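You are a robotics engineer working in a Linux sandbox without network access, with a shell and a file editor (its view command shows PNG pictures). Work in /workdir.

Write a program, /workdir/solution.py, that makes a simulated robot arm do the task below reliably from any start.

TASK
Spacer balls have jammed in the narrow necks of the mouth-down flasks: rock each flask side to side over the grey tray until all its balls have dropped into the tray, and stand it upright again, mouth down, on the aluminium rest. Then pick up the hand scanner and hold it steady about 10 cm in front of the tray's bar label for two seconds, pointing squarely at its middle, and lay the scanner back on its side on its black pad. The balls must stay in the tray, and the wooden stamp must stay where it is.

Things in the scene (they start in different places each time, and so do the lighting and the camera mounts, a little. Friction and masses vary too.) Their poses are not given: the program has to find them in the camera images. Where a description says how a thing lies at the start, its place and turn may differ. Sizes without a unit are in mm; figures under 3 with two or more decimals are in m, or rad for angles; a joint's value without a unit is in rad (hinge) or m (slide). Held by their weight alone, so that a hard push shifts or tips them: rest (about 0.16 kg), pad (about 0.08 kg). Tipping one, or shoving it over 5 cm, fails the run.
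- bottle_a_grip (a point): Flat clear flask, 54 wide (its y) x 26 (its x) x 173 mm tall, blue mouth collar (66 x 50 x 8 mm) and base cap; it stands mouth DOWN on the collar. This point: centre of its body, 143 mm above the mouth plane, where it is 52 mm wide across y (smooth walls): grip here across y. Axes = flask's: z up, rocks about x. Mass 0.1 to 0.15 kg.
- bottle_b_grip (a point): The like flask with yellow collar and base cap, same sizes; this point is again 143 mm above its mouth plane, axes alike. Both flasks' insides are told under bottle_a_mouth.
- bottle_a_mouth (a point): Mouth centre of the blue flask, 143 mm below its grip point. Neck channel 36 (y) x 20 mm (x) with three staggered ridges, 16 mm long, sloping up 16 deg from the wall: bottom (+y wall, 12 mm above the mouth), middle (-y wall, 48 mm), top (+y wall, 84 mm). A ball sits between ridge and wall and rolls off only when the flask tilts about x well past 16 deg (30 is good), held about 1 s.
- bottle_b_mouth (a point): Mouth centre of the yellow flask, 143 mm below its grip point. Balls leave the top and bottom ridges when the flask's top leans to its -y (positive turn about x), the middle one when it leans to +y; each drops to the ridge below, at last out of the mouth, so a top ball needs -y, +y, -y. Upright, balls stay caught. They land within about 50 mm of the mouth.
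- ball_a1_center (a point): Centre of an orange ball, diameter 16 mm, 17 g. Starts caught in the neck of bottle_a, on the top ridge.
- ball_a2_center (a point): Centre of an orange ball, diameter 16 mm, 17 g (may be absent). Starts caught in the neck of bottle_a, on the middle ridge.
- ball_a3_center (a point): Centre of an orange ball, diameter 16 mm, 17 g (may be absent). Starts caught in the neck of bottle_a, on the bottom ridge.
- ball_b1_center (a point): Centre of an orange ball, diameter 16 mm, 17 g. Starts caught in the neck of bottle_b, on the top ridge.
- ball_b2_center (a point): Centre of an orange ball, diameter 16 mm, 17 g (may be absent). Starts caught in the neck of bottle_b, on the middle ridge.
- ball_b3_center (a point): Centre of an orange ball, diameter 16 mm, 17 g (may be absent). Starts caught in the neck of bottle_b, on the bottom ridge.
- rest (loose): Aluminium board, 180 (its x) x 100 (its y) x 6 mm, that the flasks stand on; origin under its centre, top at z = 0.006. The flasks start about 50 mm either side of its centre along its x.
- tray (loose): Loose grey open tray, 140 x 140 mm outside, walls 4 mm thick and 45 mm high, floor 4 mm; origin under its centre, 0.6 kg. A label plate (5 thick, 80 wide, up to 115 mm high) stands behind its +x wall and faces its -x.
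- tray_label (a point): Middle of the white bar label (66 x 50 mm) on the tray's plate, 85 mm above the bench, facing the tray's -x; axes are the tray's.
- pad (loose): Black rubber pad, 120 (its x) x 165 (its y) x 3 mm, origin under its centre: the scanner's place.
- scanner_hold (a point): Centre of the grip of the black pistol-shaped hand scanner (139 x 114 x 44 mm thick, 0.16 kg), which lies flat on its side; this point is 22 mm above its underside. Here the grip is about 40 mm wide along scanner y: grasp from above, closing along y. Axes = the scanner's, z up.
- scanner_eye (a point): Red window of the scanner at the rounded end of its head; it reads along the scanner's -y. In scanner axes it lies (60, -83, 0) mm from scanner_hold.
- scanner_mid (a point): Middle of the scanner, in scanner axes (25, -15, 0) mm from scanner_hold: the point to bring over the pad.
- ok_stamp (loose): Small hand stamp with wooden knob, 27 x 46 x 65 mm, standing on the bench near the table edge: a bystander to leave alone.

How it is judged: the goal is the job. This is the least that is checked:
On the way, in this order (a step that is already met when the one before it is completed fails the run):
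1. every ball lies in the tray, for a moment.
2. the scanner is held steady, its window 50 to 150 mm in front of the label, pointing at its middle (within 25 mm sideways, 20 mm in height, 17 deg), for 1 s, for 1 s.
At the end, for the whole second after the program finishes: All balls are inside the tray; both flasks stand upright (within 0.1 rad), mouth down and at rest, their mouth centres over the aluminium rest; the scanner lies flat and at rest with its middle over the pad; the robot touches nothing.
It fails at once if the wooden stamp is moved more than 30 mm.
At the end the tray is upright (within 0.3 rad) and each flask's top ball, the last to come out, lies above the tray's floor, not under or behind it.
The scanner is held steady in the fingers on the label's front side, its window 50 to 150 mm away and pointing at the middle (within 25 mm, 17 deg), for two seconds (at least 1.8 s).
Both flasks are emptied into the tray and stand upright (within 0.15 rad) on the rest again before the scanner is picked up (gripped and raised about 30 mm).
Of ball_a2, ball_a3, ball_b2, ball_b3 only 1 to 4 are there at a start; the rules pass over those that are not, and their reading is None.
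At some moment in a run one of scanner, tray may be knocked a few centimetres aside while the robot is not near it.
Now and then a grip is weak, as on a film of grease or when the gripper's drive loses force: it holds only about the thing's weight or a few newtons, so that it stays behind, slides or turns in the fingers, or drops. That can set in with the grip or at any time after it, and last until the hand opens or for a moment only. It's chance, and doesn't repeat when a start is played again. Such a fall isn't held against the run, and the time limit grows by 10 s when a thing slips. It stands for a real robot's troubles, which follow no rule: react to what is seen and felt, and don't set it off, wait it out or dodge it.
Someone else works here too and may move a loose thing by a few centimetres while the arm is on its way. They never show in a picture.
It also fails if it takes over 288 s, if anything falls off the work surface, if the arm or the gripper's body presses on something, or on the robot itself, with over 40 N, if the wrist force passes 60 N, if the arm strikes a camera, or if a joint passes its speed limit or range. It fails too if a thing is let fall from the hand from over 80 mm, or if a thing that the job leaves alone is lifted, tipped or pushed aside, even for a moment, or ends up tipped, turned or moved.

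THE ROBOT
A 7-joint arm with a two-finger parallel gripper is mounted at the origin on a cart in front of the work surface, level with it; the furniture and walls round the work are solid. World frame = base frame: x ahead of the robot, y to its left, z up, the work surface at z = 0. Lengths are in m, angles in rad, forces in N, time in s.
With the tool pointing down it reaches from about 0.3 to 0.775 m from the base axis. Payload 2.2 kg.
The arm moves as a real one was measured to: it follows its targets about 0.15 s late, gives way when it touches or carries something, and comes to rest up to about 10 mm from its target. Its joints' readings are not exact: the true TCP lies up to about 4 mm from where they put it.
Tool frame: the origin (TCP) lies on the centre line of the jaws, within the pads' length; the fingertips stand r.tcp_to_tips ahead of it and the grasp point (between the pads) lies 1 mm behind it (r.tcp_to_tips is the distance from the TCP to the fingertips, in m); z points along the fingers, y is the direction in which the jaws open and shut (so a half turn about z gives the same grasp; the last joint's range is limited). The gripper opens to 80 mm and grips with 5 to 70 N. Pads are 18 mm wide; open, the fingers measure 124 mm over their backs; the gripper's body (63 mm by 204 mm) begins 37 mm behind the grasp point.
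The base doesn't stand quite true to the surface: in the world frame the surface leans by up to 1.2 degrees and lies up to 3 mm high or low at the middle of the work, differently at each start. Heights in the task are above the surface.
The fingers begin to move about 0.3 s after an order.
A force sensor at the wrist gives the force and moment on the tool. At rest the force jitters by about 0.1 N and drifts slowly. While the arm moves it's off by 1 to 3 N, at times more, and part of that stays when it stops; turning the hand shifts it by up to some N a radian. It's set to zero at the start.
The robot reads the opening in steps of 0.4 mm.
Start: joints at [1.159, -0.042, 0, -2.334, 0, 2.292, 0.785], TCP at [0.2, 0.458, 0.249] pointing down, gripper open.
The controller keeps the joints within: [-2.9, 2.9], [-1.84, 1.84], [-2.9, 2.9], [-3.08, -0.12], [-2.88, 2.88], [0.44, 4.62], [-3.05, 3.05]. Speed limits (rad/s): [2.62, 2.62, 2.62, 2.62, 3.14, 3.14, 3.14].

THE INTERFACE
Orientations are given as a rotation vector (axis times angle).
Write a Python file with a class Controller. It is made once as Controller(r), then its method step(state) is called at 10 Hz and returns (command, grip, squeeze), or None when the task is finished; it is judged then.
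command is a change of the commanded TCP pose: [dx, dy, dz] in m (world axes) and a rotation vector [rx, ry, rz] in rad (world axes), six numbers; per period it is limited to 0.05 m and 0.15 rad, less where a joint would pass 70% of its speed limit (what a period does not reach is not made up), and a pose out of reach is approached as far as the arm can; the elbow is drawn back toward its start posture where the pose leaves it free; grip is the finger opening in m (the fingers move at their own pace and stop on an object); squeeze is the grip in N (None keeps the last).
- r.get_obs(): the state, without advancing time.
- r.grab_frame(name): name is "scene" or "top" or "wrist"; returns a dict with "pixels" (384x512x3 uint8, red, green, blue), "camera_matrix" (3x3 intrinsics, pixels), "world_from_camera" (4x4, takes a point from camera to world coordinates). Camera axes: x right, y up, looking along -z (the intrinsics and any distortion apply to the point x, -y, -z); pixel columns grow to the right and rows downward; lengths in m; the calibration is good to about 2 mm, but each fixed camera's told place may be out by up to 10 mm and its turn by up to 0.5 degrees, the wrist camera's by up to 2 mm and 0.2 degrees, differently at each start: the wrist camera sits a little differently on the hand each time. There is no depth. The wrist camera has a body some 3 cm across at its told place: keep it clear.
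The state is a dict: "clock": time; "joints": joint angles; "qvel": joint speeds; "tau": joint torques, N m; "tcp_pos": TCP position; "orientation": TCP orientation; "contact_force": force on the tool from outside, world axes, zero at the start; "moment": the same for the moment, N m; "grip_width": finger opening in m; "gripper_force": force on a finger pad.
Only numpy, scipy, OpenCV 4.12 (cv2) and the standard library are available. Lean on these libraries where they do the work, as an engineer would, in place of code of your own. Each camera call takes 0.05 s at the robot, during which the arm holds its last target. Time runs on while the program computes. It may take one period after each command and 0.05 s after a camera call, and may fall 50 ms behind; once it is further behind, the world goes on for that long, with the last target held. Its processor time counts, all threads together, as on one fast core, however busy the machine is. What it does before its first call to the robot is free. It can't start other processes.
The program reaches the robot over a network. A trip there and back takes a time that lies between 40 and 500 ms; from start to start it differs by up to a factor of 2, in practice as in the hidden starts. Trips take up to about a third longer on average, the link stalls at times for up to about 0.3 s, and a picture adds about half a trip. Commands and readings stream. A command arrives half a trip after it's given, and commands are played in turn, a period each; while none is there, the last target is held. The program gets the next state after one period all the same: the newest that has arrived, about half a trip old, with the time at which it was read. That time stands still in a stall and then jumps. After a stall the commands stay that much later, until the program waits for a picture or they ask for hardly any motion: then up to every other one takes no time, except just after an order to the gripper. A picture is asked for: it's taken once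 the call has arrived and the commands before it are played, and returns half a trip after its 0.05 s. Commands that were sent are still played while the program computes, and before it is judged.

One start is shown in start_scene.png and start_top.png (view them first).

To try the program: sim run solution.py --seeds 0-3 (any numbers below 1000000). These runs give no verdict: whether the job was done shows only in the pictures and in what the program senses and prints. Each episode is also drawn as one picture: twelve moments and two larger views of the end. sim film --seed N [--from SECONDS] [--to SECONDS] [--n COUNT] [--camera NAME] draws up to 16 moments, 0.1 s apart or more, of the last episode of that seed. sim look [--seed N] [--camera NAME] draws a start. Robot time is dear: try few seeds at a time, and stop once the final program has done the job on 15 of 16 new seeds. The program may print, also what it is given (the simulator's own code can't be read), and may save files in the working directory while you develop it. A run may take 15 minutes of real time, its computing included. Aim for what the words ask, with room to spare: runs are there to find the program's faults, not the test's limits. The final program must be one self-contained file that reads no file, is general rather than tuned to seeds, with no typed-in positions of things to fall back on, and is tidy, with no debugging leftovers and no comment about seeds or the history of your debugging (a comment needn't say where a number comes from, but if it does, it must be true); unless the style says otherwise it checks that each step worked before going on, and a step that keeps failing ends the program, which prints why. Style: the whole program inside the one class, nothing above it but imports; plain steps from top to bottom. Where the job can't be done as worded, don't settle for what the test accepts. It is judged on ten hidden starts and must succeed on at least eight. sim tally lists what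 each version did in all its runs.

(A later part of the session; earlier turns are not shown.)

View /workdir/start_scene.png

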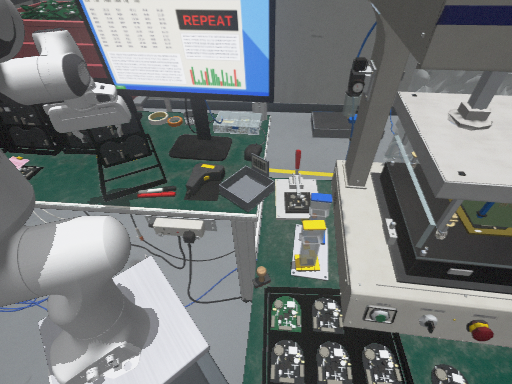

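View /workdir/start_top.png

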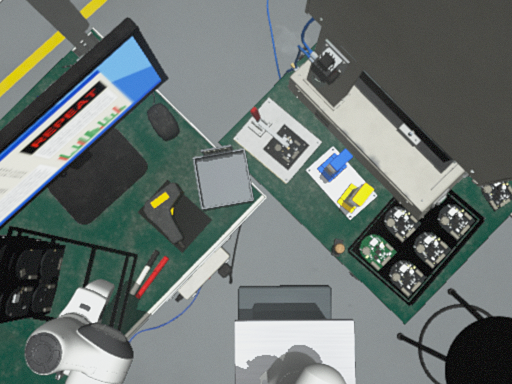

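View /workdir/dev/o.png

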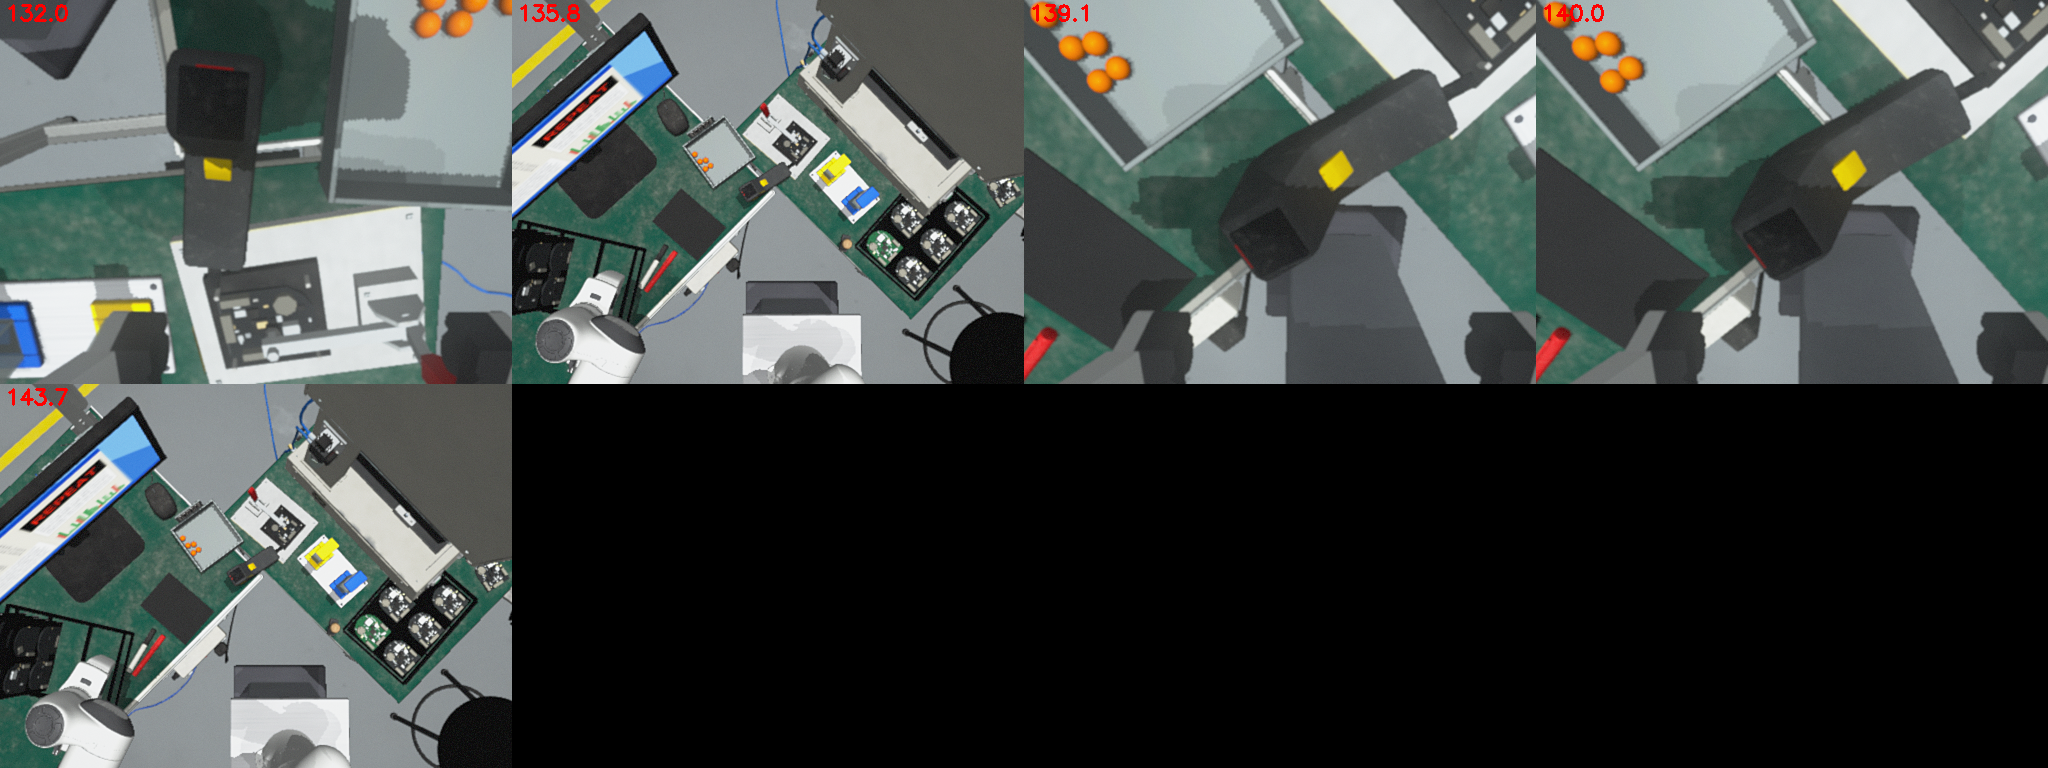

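```bash
cd /workdir; md5sum solution.py; sim run solution.py --seeds 200-215 > dev/final2.log 2>&1; grep -v "empty and back" dev/final2.log
```

```text
8538a48877ca38bcb55f68ccffcee077  solution.py
seed 200: ran (142.71 s, 1.69 s of it while the program computed)
  peaks (forces smoothed over 0.04 s; joint_speed as a share of its limit): {'wrist_N': 11.72, 'joint_speed': 0.42}
  printed:
     105.7 s  3 of 3 balls are in the tray
     105.7 s  the scanner has shifted 9 mm and 6 deg
     126.7 s  window held 1 mm and 0.2 deg from its mark
     140.7 s  done
seed 201: ran (134.32 s, 2.13 s of it while the program computed)
  peaks (forces smoothed over 0.04 s; joint_speed as a share of its limit): {'wrist_N': 8.01, 'joint_speed': 0.4}; upsets: ['tray knocked at 8.3 s']
  printed:
      96.9 s  4 of 4 balls are in the tray
     118.3 s  window held 2 mm and 0.2 deg from its mark
     132.5 s  done
seed 202: ran (132.51 s, 1.55 s of it while the program computed)
  peaks (forces smoothed over 0.04 s; joint_speed as a share of its limit): {'wrist_N': 9.16, 'joint_speed': 0.38}; upsets: ['scanner knocked at 25.8 s']
  printed:
      96.7 s  5 of 5 balls are in the tray
      96.7 s  the scanner has shifted 36 mm and 43 deg
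     116.8 s  window held 3 mm and 0.2 deg from its mark
     130.8 s  done
seed 203: ran (143.3 s, 1.83 s of it while the program computed)
  peaks (forces smoothed over 0.04 s; joint_speed as a share of its limit): {'wrist_N': 7.96, 'joint_speed': 0.41}; upsets: ['tray knocked at 11.2 s', 'tray was moved 23 mm at 22.8 s']
  printed:
      17.1 s  the tray has shifted 47 mm and 0 deg
     104.8 s  5 of 5 balls are in the tray
     126.7 s  window held 2 mm and 0.3 deg from its mark
     141.3 s  done
seed 204: ran (158.55 s, 3.01 s of it while the program computed)
  peaks (forces smoothed over 0.04 s; joint_speed as a share of its limit): {'wrist_N': 29.9, 'joint_speed': 0.4}; upsets: ['scanner knocked at 18.2 s']
  printed:
     107.9 s  3 of 3 balls are in the tray
     117.0 s  setback: the hand ran into something
     141.4 s  window held 2 mm and 1.9 deg from its mark
     156.6 s  done
seed 205: ran (136.54 s, 1.82 s of it while the program computed)
  peaks (forces smoothed over 0.04 s; joint_speed as a share of its limit): {'wrist_N': 8.76, 'joint_speed': 0.39}; upsets: ['scanner knocked at 10.3 s', 'tray was moved 21 mm at 19.8 s']
  printed:
     101.3 s  6 of 6 balls are in the tray
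     121.3 s  window held 1 mm and 0.3 deg from its mark
     134.8 s  done
seed 206: ran (131.79 s, 1.97 s of it while the program computed)
  peaks (forces smoothed over 0.04 s; joint_speed as a share of its limit): {'wrist_N': 7.9, 'joint_speed': 0.48}; upsets: ['tray was moved 22 mm at 20.1 s', 'tray knocked at 45.8 s']
  printed:
      60.3 s  the tray has shifted 29 mm and 16 deg
      99.2 s  4 of 4 balls are in the tray
     117.9 s  window held 2 mm and 0.2 deg from its mark
     130.0 s  done
seed 207: ran (145.51 s, 1.52 s of it while the program computed)
  peaks (forces smoothed over 0.04 s; joint_speed as a share of its limit): {'wrist_N': 8.61, 'joint_speed': 0.39}; upsets: ['tray was moved 16 mm at 3.3 s', 'tray knocked at 43.3 s']
  printed:
       6.5 s  setback: the tray has moved
      68.0 s  the tray has shifted 38 mm and 8 deg
     107.4 s  5 of 5 balls are in the tray
     129.7 s  window held 2 mm and 1.0 deg from its mark
     143.7 s  done
seed 208: ran (144.21 s, 1.72 s of it while the program computed)
  peaks (forces smoothed over 0.04 s; joint_speed as a share of its limit): {'wrist_N': 9.96, 'joint_speed': 0.42}; upsets: ['scanner knocked at 24.0 s']
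  printed:
     105.6 s  5 of 5 balls are in the tray
     127.6 s  window held 2 mm and 0.4 deg from its mark
     142.3 s  done
seed 209: ran (159.87 s, 1.64 s of it while the program computed)
  peaks (forces smoothed over 0.04 s; joint_speed as a share of its limit): {'wrist_N': 9.19, 'joint_speed': 0.36}
  printed:
     100.3 s  3 of 3 balls are in the tray
     111.1 s  setback: the scanner has slipped 12 mm and 2 deg
     142.6 s  window held 2 mm and 0.7 deg from its mark
     158.1 s  done
seed 210: ran (145.84 s, 1.82 s of it while the program computed)
  peaks (forces smoothed over 0.04 s; joint_speed as a share of its limit): {'wrist_N': 10.36, 'joint_speed': 0.43}; upsets: ['tray was moved 23 mm at 21.3 s', 'scanner knocked at 34.5 s']
  printed:
     105.7 s  4 of 4 balls are in the tray
     105.7 s  the scanner has shifted 100 mm and 9 deg
     129.7 s  window held 1 mm and 0.5 deg from its mark
     144.0 s  done
seed 211: ran (148.54 s, 1.85 s of it while the program computed)
  peaks (forces smoothed over 0.04 s; joint_speed as a share of its limit): {'wrist_N': 8.55, 'joint_speed': 0.38}; upsets: ['tray knocked at 21.5 s']
  printed:
     110.3 s  5 of 5 balls are in the tray
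     131.5 s  window held 1 mm and 0.3 deg from its mark
     146.6 s  done
seed 212: ran (145.23 s, 1.39 s of it while the program computed)
  peaks (forces smoothed over 0.04 s; joint_speed as a share of its limit): {'wrist_N': 11.19, 'joint_speed': 0.39}
  printed:
     106.3 s  5 of 5 balls are in the tray
     128.4 s  window held 3 mm and 0.4 deg from its mark
     143.3 s  done
seed 213: ran (136.67 s, 2.14 s of it while the program computed)
  peaks (forces smoothed over 0.04 s; joint_speed as a share of its limit): {'wrist_N': 7.46, 'joint_speed': 0.38}
  printed:
      99.8 s  7 of 6 balls are in the tray
     120.6 s  window held 3 mm and 0.3 deg from its mark
     134.9 s  done
seed 214: ran (143.04 s, 2.58 s of it while the program computed)
  peaks (forces smoothed over 0.04 s; joint_speed as a share of its limit): {'wrist_N': 11.96, 'joint_speed': 0.38}; upsets: ['tray knocked at 16.7 s', 'tray was moved 24 mm at 18.7 s']
  printed:
      16.3 s  the tray has shifted 42 mm and 0 deg
     103.0 s  6 of 6 balls are in the tray
     125.3 s  window held 1 mm and 0.6 deg from its mark
     141.1 s  done
seed 215: ran (143.43 s, 1.51 s of it while the program computed)
  peaks (forces smoothed over 0.04 s; joint_speed as a share of its limit): {'wrist_N': 9.01, 'joint_speed': 0.42}; upsets: ['tray was moved 25 mm at 3.5 s', 'scanner knocked at 42.4 s']
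  printed:
       6.4 s  setback: the tray has moved
     108.1 s  6 of 6 balls are in the tray
     128.2 s  window held 1 mm and 0.6 deg from its mark
     141.5 s  done
seed 200 drawn, picture: /workdir/pics/film_99_200.png
seed 201 drawn, picture: /workdir/pics/film_99_201.png
seed 202 drawn, picture: /workdir/pics/film_99_202.png
seed 203 drawn, picture: /workdir/pics/film_99_203.png
seed 204 drawn, picture: /workdir/pics/film_99_204.png
seed 205 drawn, picture: /workdir/pics/film_99_205.png
seed 206 drawn, picture: /workdir/pics/film_99_206.png
seed 207 drawn, picture: /workdir/pics/film_99_207.png
seed 208 drawn, picture: /workdir/pics/film_99_208.png
seed 209 drawn, picture: /workdir/pics/film_99_209.png
seed 210 drawn, picture: /workdir/pics/film_99_210.png
seed 211 drawn, picture: /workdir/pics/film_99_211.png
seed 212 drawn, picture: /workdir/pics/film_99_212.png
seed 213 drawn, picture: /workdir/pics/film_99_213.png
seed 214 drawn, picture: /workdir/pics/film_99_214.png
seed 215 drawn, picture: /workdir/pics/film_99_215.png
16 run
```

```bash
cd /workdir; python3 - <<'E'
import cv2,numpy as np
ims=[]
for s in range(200,216):
    i=cv2.imread(f'pics/film_99_{s}.png'); t=i[675+130:675+340,600+130:600+480]
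    t=cv2.resize(t,(500,300),interpolation=cv2.INTER_CUBIC); w=cv2.resize(i[675:,:600],(500,375))[:260]
    o=np.vstack([t,w]); cv2.putText(o,str(s),(5,25),0,.8,(0,0,255),2); ims.append(o)
cv2.imwrite('dev/o.png',np.vstack([np.hstack(ims[i:i+4]) for i in (0,4)]))
cv2.imwrite('dev/o2.png',np.vstack([np.hstack(ims[i:i+4]) for i in (8,12)]))
E
sim film --seed 204 --from 112 --to 142 --n 16 --camera wrist; sim film --seed 213 --from 100 --to 122 --n 12 --camera top; sim tally | tail -8; md5sum solution.py; grep -n -i -E "seed|debug|pickle|open\(" solution.py
```

View /workdir/dev/o.png

View /workdir/dev/o2.png

View /workdir/pics/part_3_204.png

View /workdir/pics/part_4_213.png

```text
picture: /workdir/pics/part_3_204.png
picture: /workdir/pics/part_4_213.png
version 20, solution.py: 16 runs, on seeds 100-115; peak wrist force 60 N, highest fall 54 mm, largest shift of a thing to be left alone 0 mm
version 21, dev/w111.py: 1 runs, on seeds 111; peak wrist force 7 N, highest fall 0 mm, largest shift of a thing to be left alone 0 mm
version 22, dev/w104.py: 1 runs, on seeds 104; peak wrist force 11 N, highest fall 0 mm, largest shift of a thing to be left alone 0 mm
version 23, dev/w112.py: 1 runs, on seeds 112; peak wrist force 7 N, highest fall 0 mm, largest shift of a thing to be left alone 0 mm
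version 24, dev/wa.py: 1 runs, on seeds 104; peak wrist force 35 N, highest fall 0 mm, largest shift of a thing to be left alone 0 mm
version 25, dev/wb.py: 1 runs, on seeds 20; peak wrist force 10 N, highest fall 34 mm, largest shift of a thing to be left alone 0 mm
version 26, dev/w16.py: 1 runs, on seeds 16; peak wrist force 9 N, highest fall 36 mm, largest shift of a thing to be left alone 0 mm
version 27, solution.py as it stands: 16 runs, on seeds 200-215; peak wrist force 30 N, highest fall 44 mm, largest shift of a thing to be left alone 0 mm
8538a48877ca38bcb55f68ccffcee077  solution.py
```

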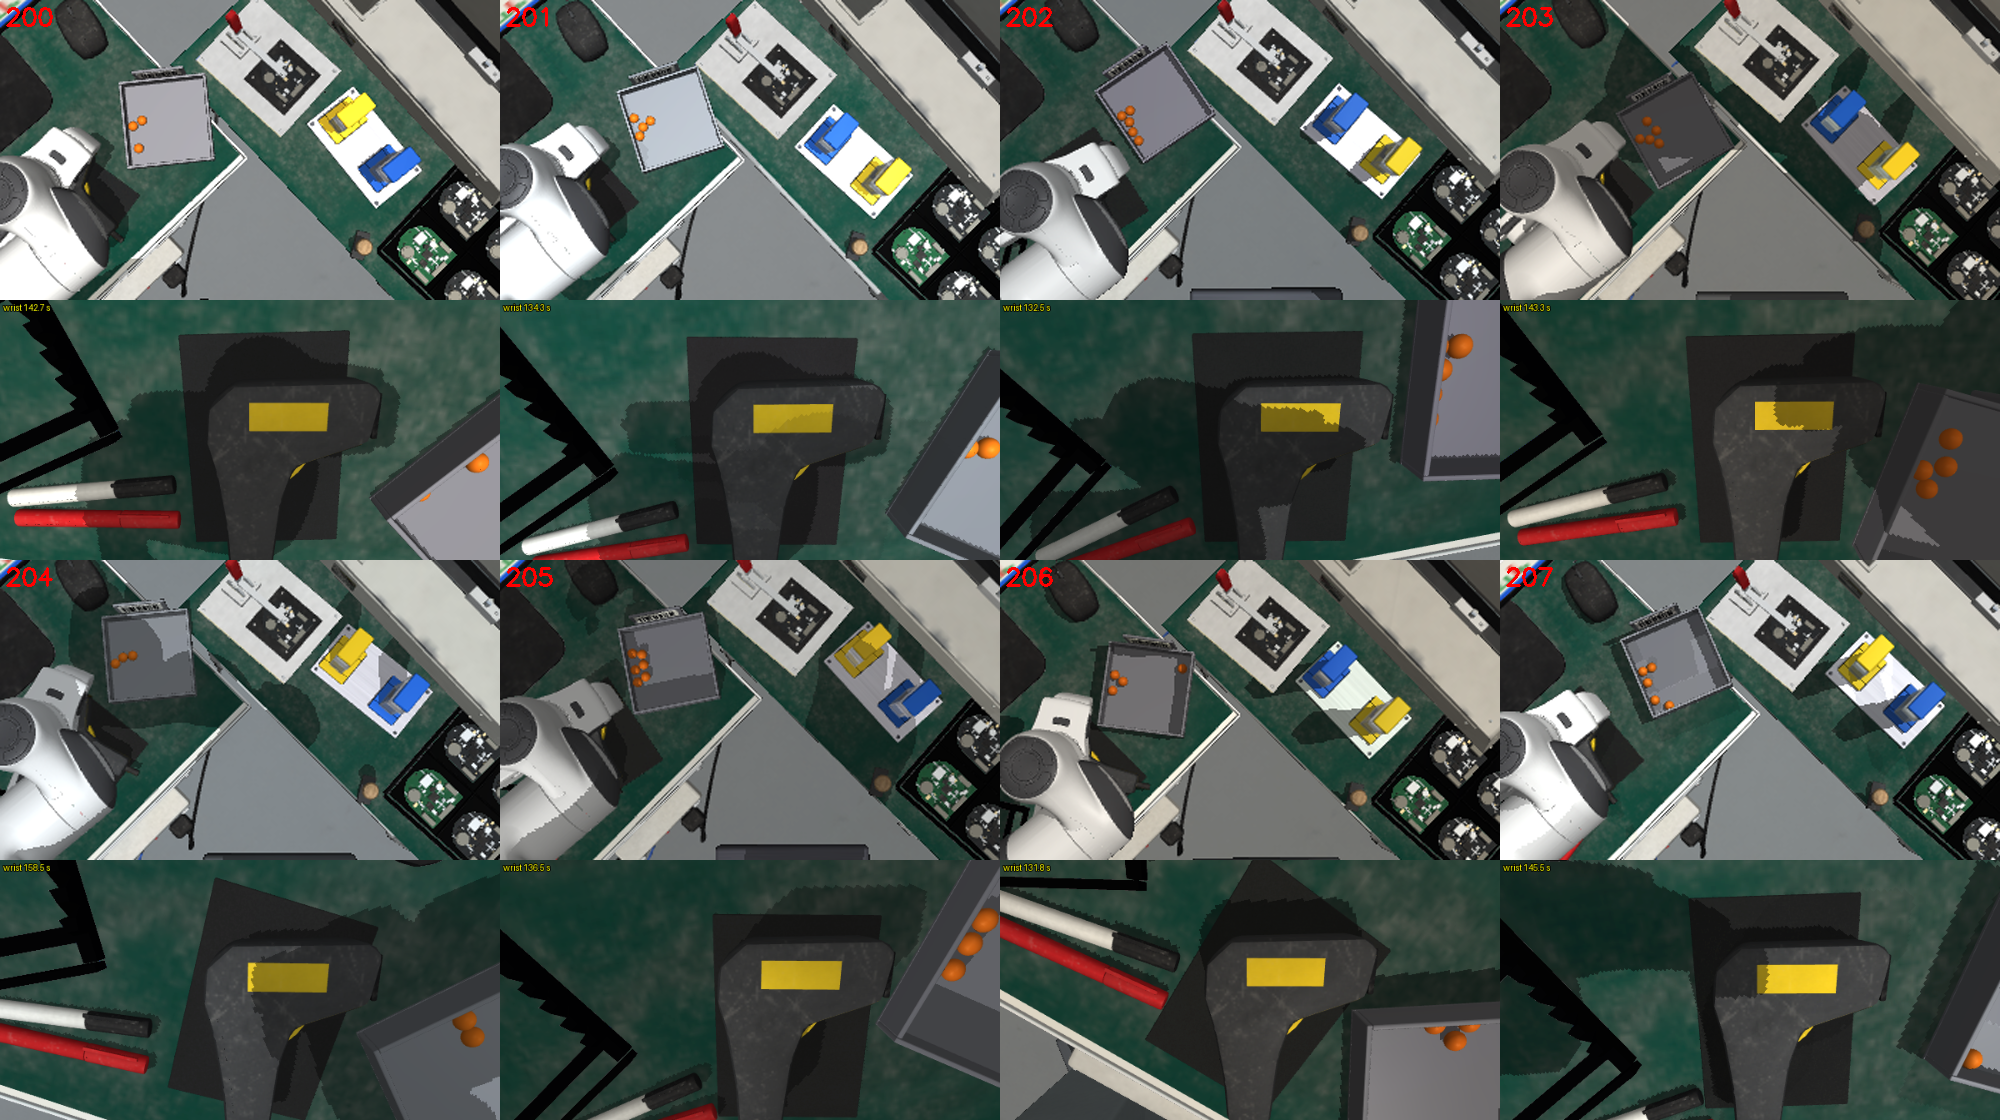

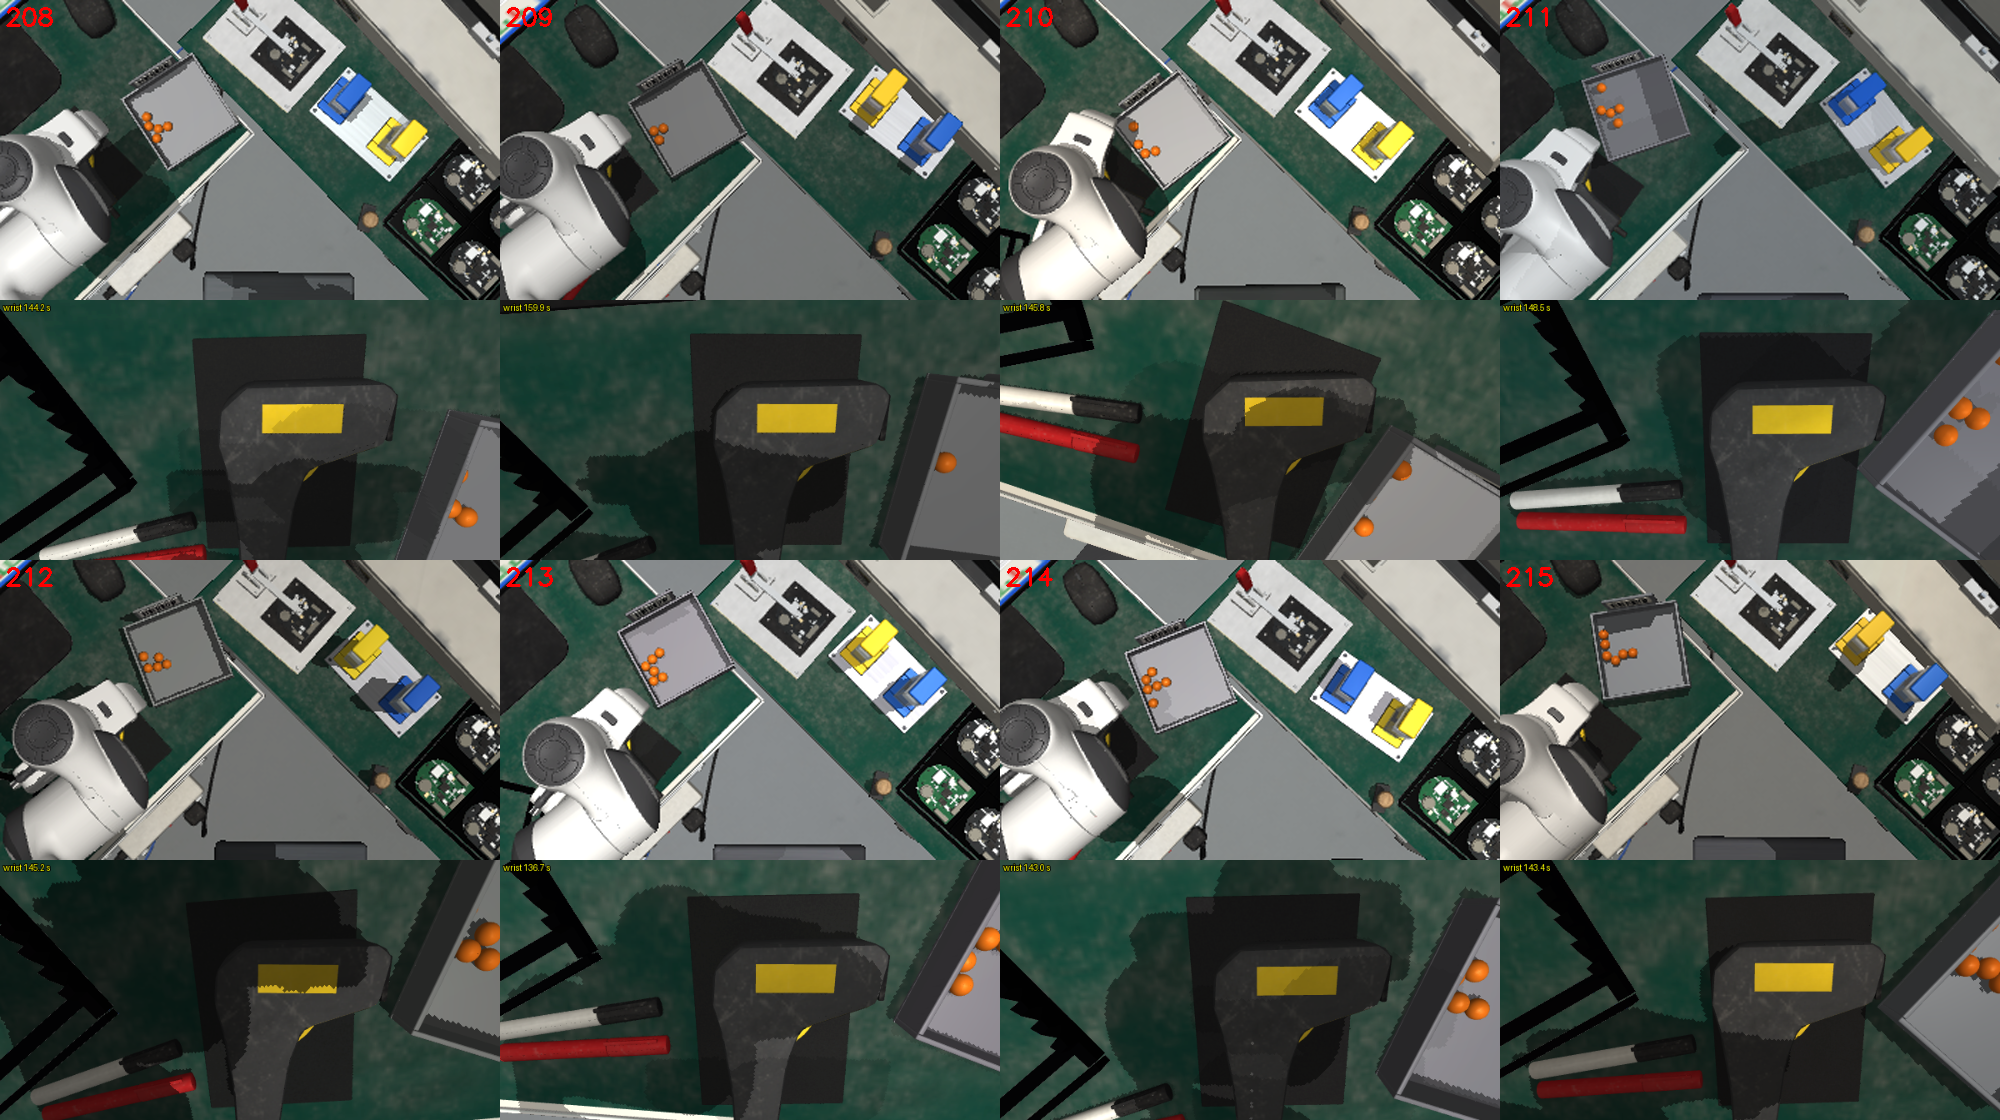

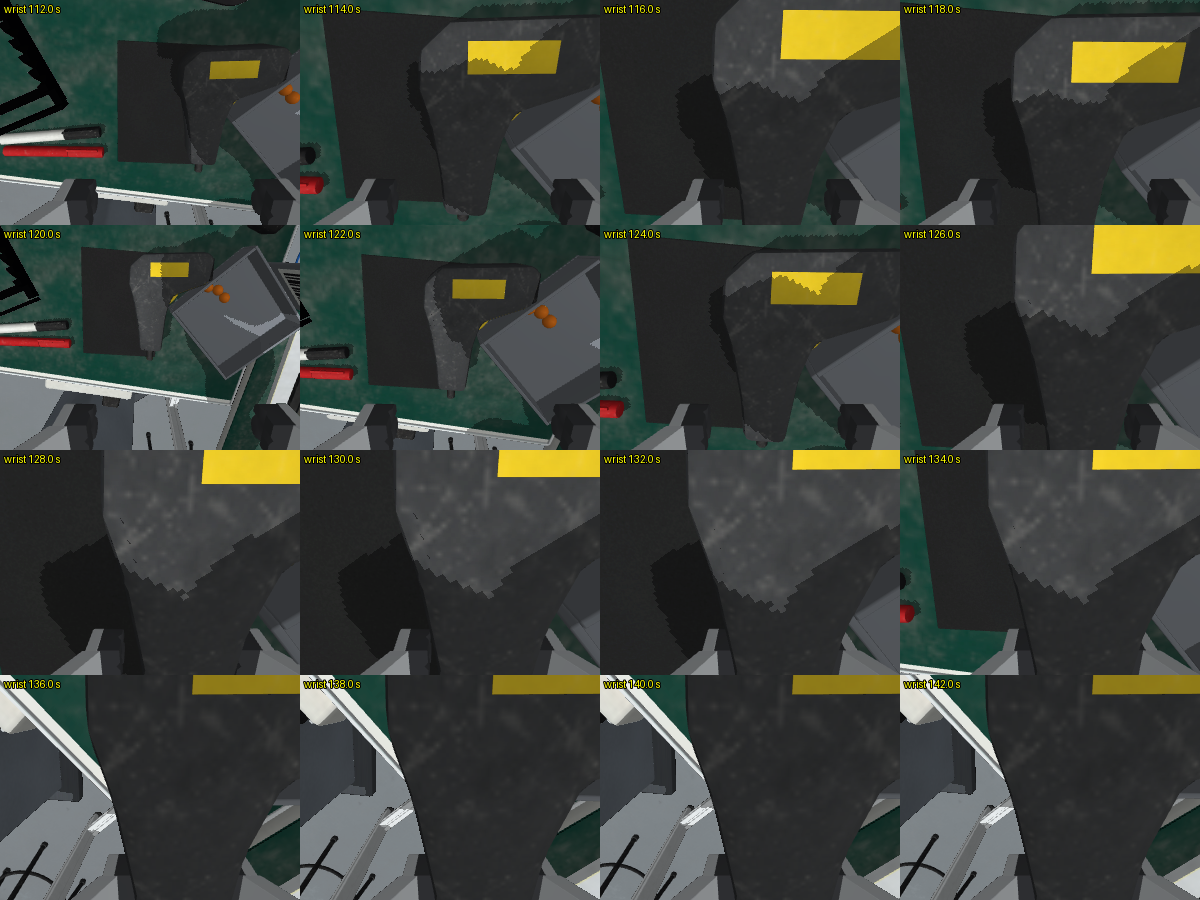

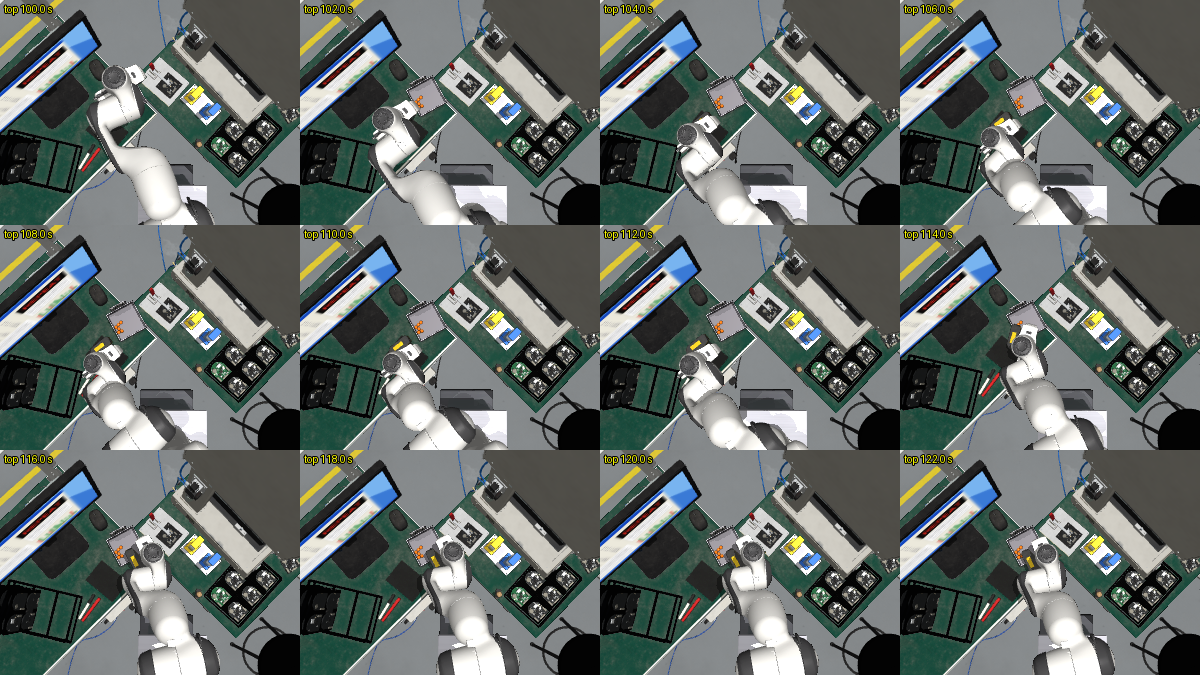

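```bash
cd /workdir && md5sum solution.py && python3 -c "import ast;t=ast.parse(open('solution.py').read());print([type(n).__name__ for n in t.body])" && sim tally | tail -30
```

```text
8538a48877ca38bcb55f68ccffcee077  solution.py
['ImportFrom', 'Import', 'Import', 'ImportFrom', 'ImportFrom', 'ImportFrom', 'ClassDef']
versions 1-15: 57 runs
version 16, dev/w19.py: 1 runs, on seeds 19; peak wrist force 15 N, highest fall 40 mm, largest shift of a thing to be left alone 0 mm
version 17, dev/w16.py: 1 runs, on seeds 16; peak wrist force 8 N, highest fall 44 mm, largest shift of a thing to be left alone 0 mm
version 18, dev/w13.py: 1 runs, on seeds 13; peak wrist force 12 N, highest fall 30 mm, largest shift of a thing to be left alone 0 mm
version 19, dev/w18.py: 1 runs, on seeds 18; peak wrist force 12 N, highest fall 50 mm, largest shift of a thing to be left alone 0 mm
version 20, solution.py: 16 runs, on seeds 100-115; peak wrist force 60 N, highest fall 54 mm, largest shift of a thing to be left alone 0 mm
version 21, dev/w111.py: 1 runs, on seeds 111; peak wrist force 7 N, highest fall 0 mm, largest shift of a thing to be left alone 0 mm
version 22, dev/w104.py: 1 runs, on seeds 104; peak wrist force 11 N, highest fall 0 mm, largest shift of a thing to be left alone 0 mm
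version 23, dev/w112.py: 1 runs, on seeds 112; peak wrist force 7 N, highest fall 0 mm, largest shift of a thing to be left alone 0 mm
version 24, dev/wa.py: 1 runs, on seeds 104; peak wrist force 35 N, highest fall 0 mm, largest shift of a thing to be left alone 0 mm
version 25, dev/wb.py: 1 runs, on seeds 20; peak wrist force 10 N, highest fall 34 mm, largest shift of a thing to be left alone 0 mm
version 26, dev/w16.py: 1 runs, on seeds 16; peak wrist force 9 N, highest fall 36 mm, largest shift of a thing to be left alone 0 mm
version 27, solution.py as it stands: 16 runs, on seeds 200-215; peak wrist force 30 N, highest fall 44 mm, largest shift of a thing to be left alone 0 mm
```

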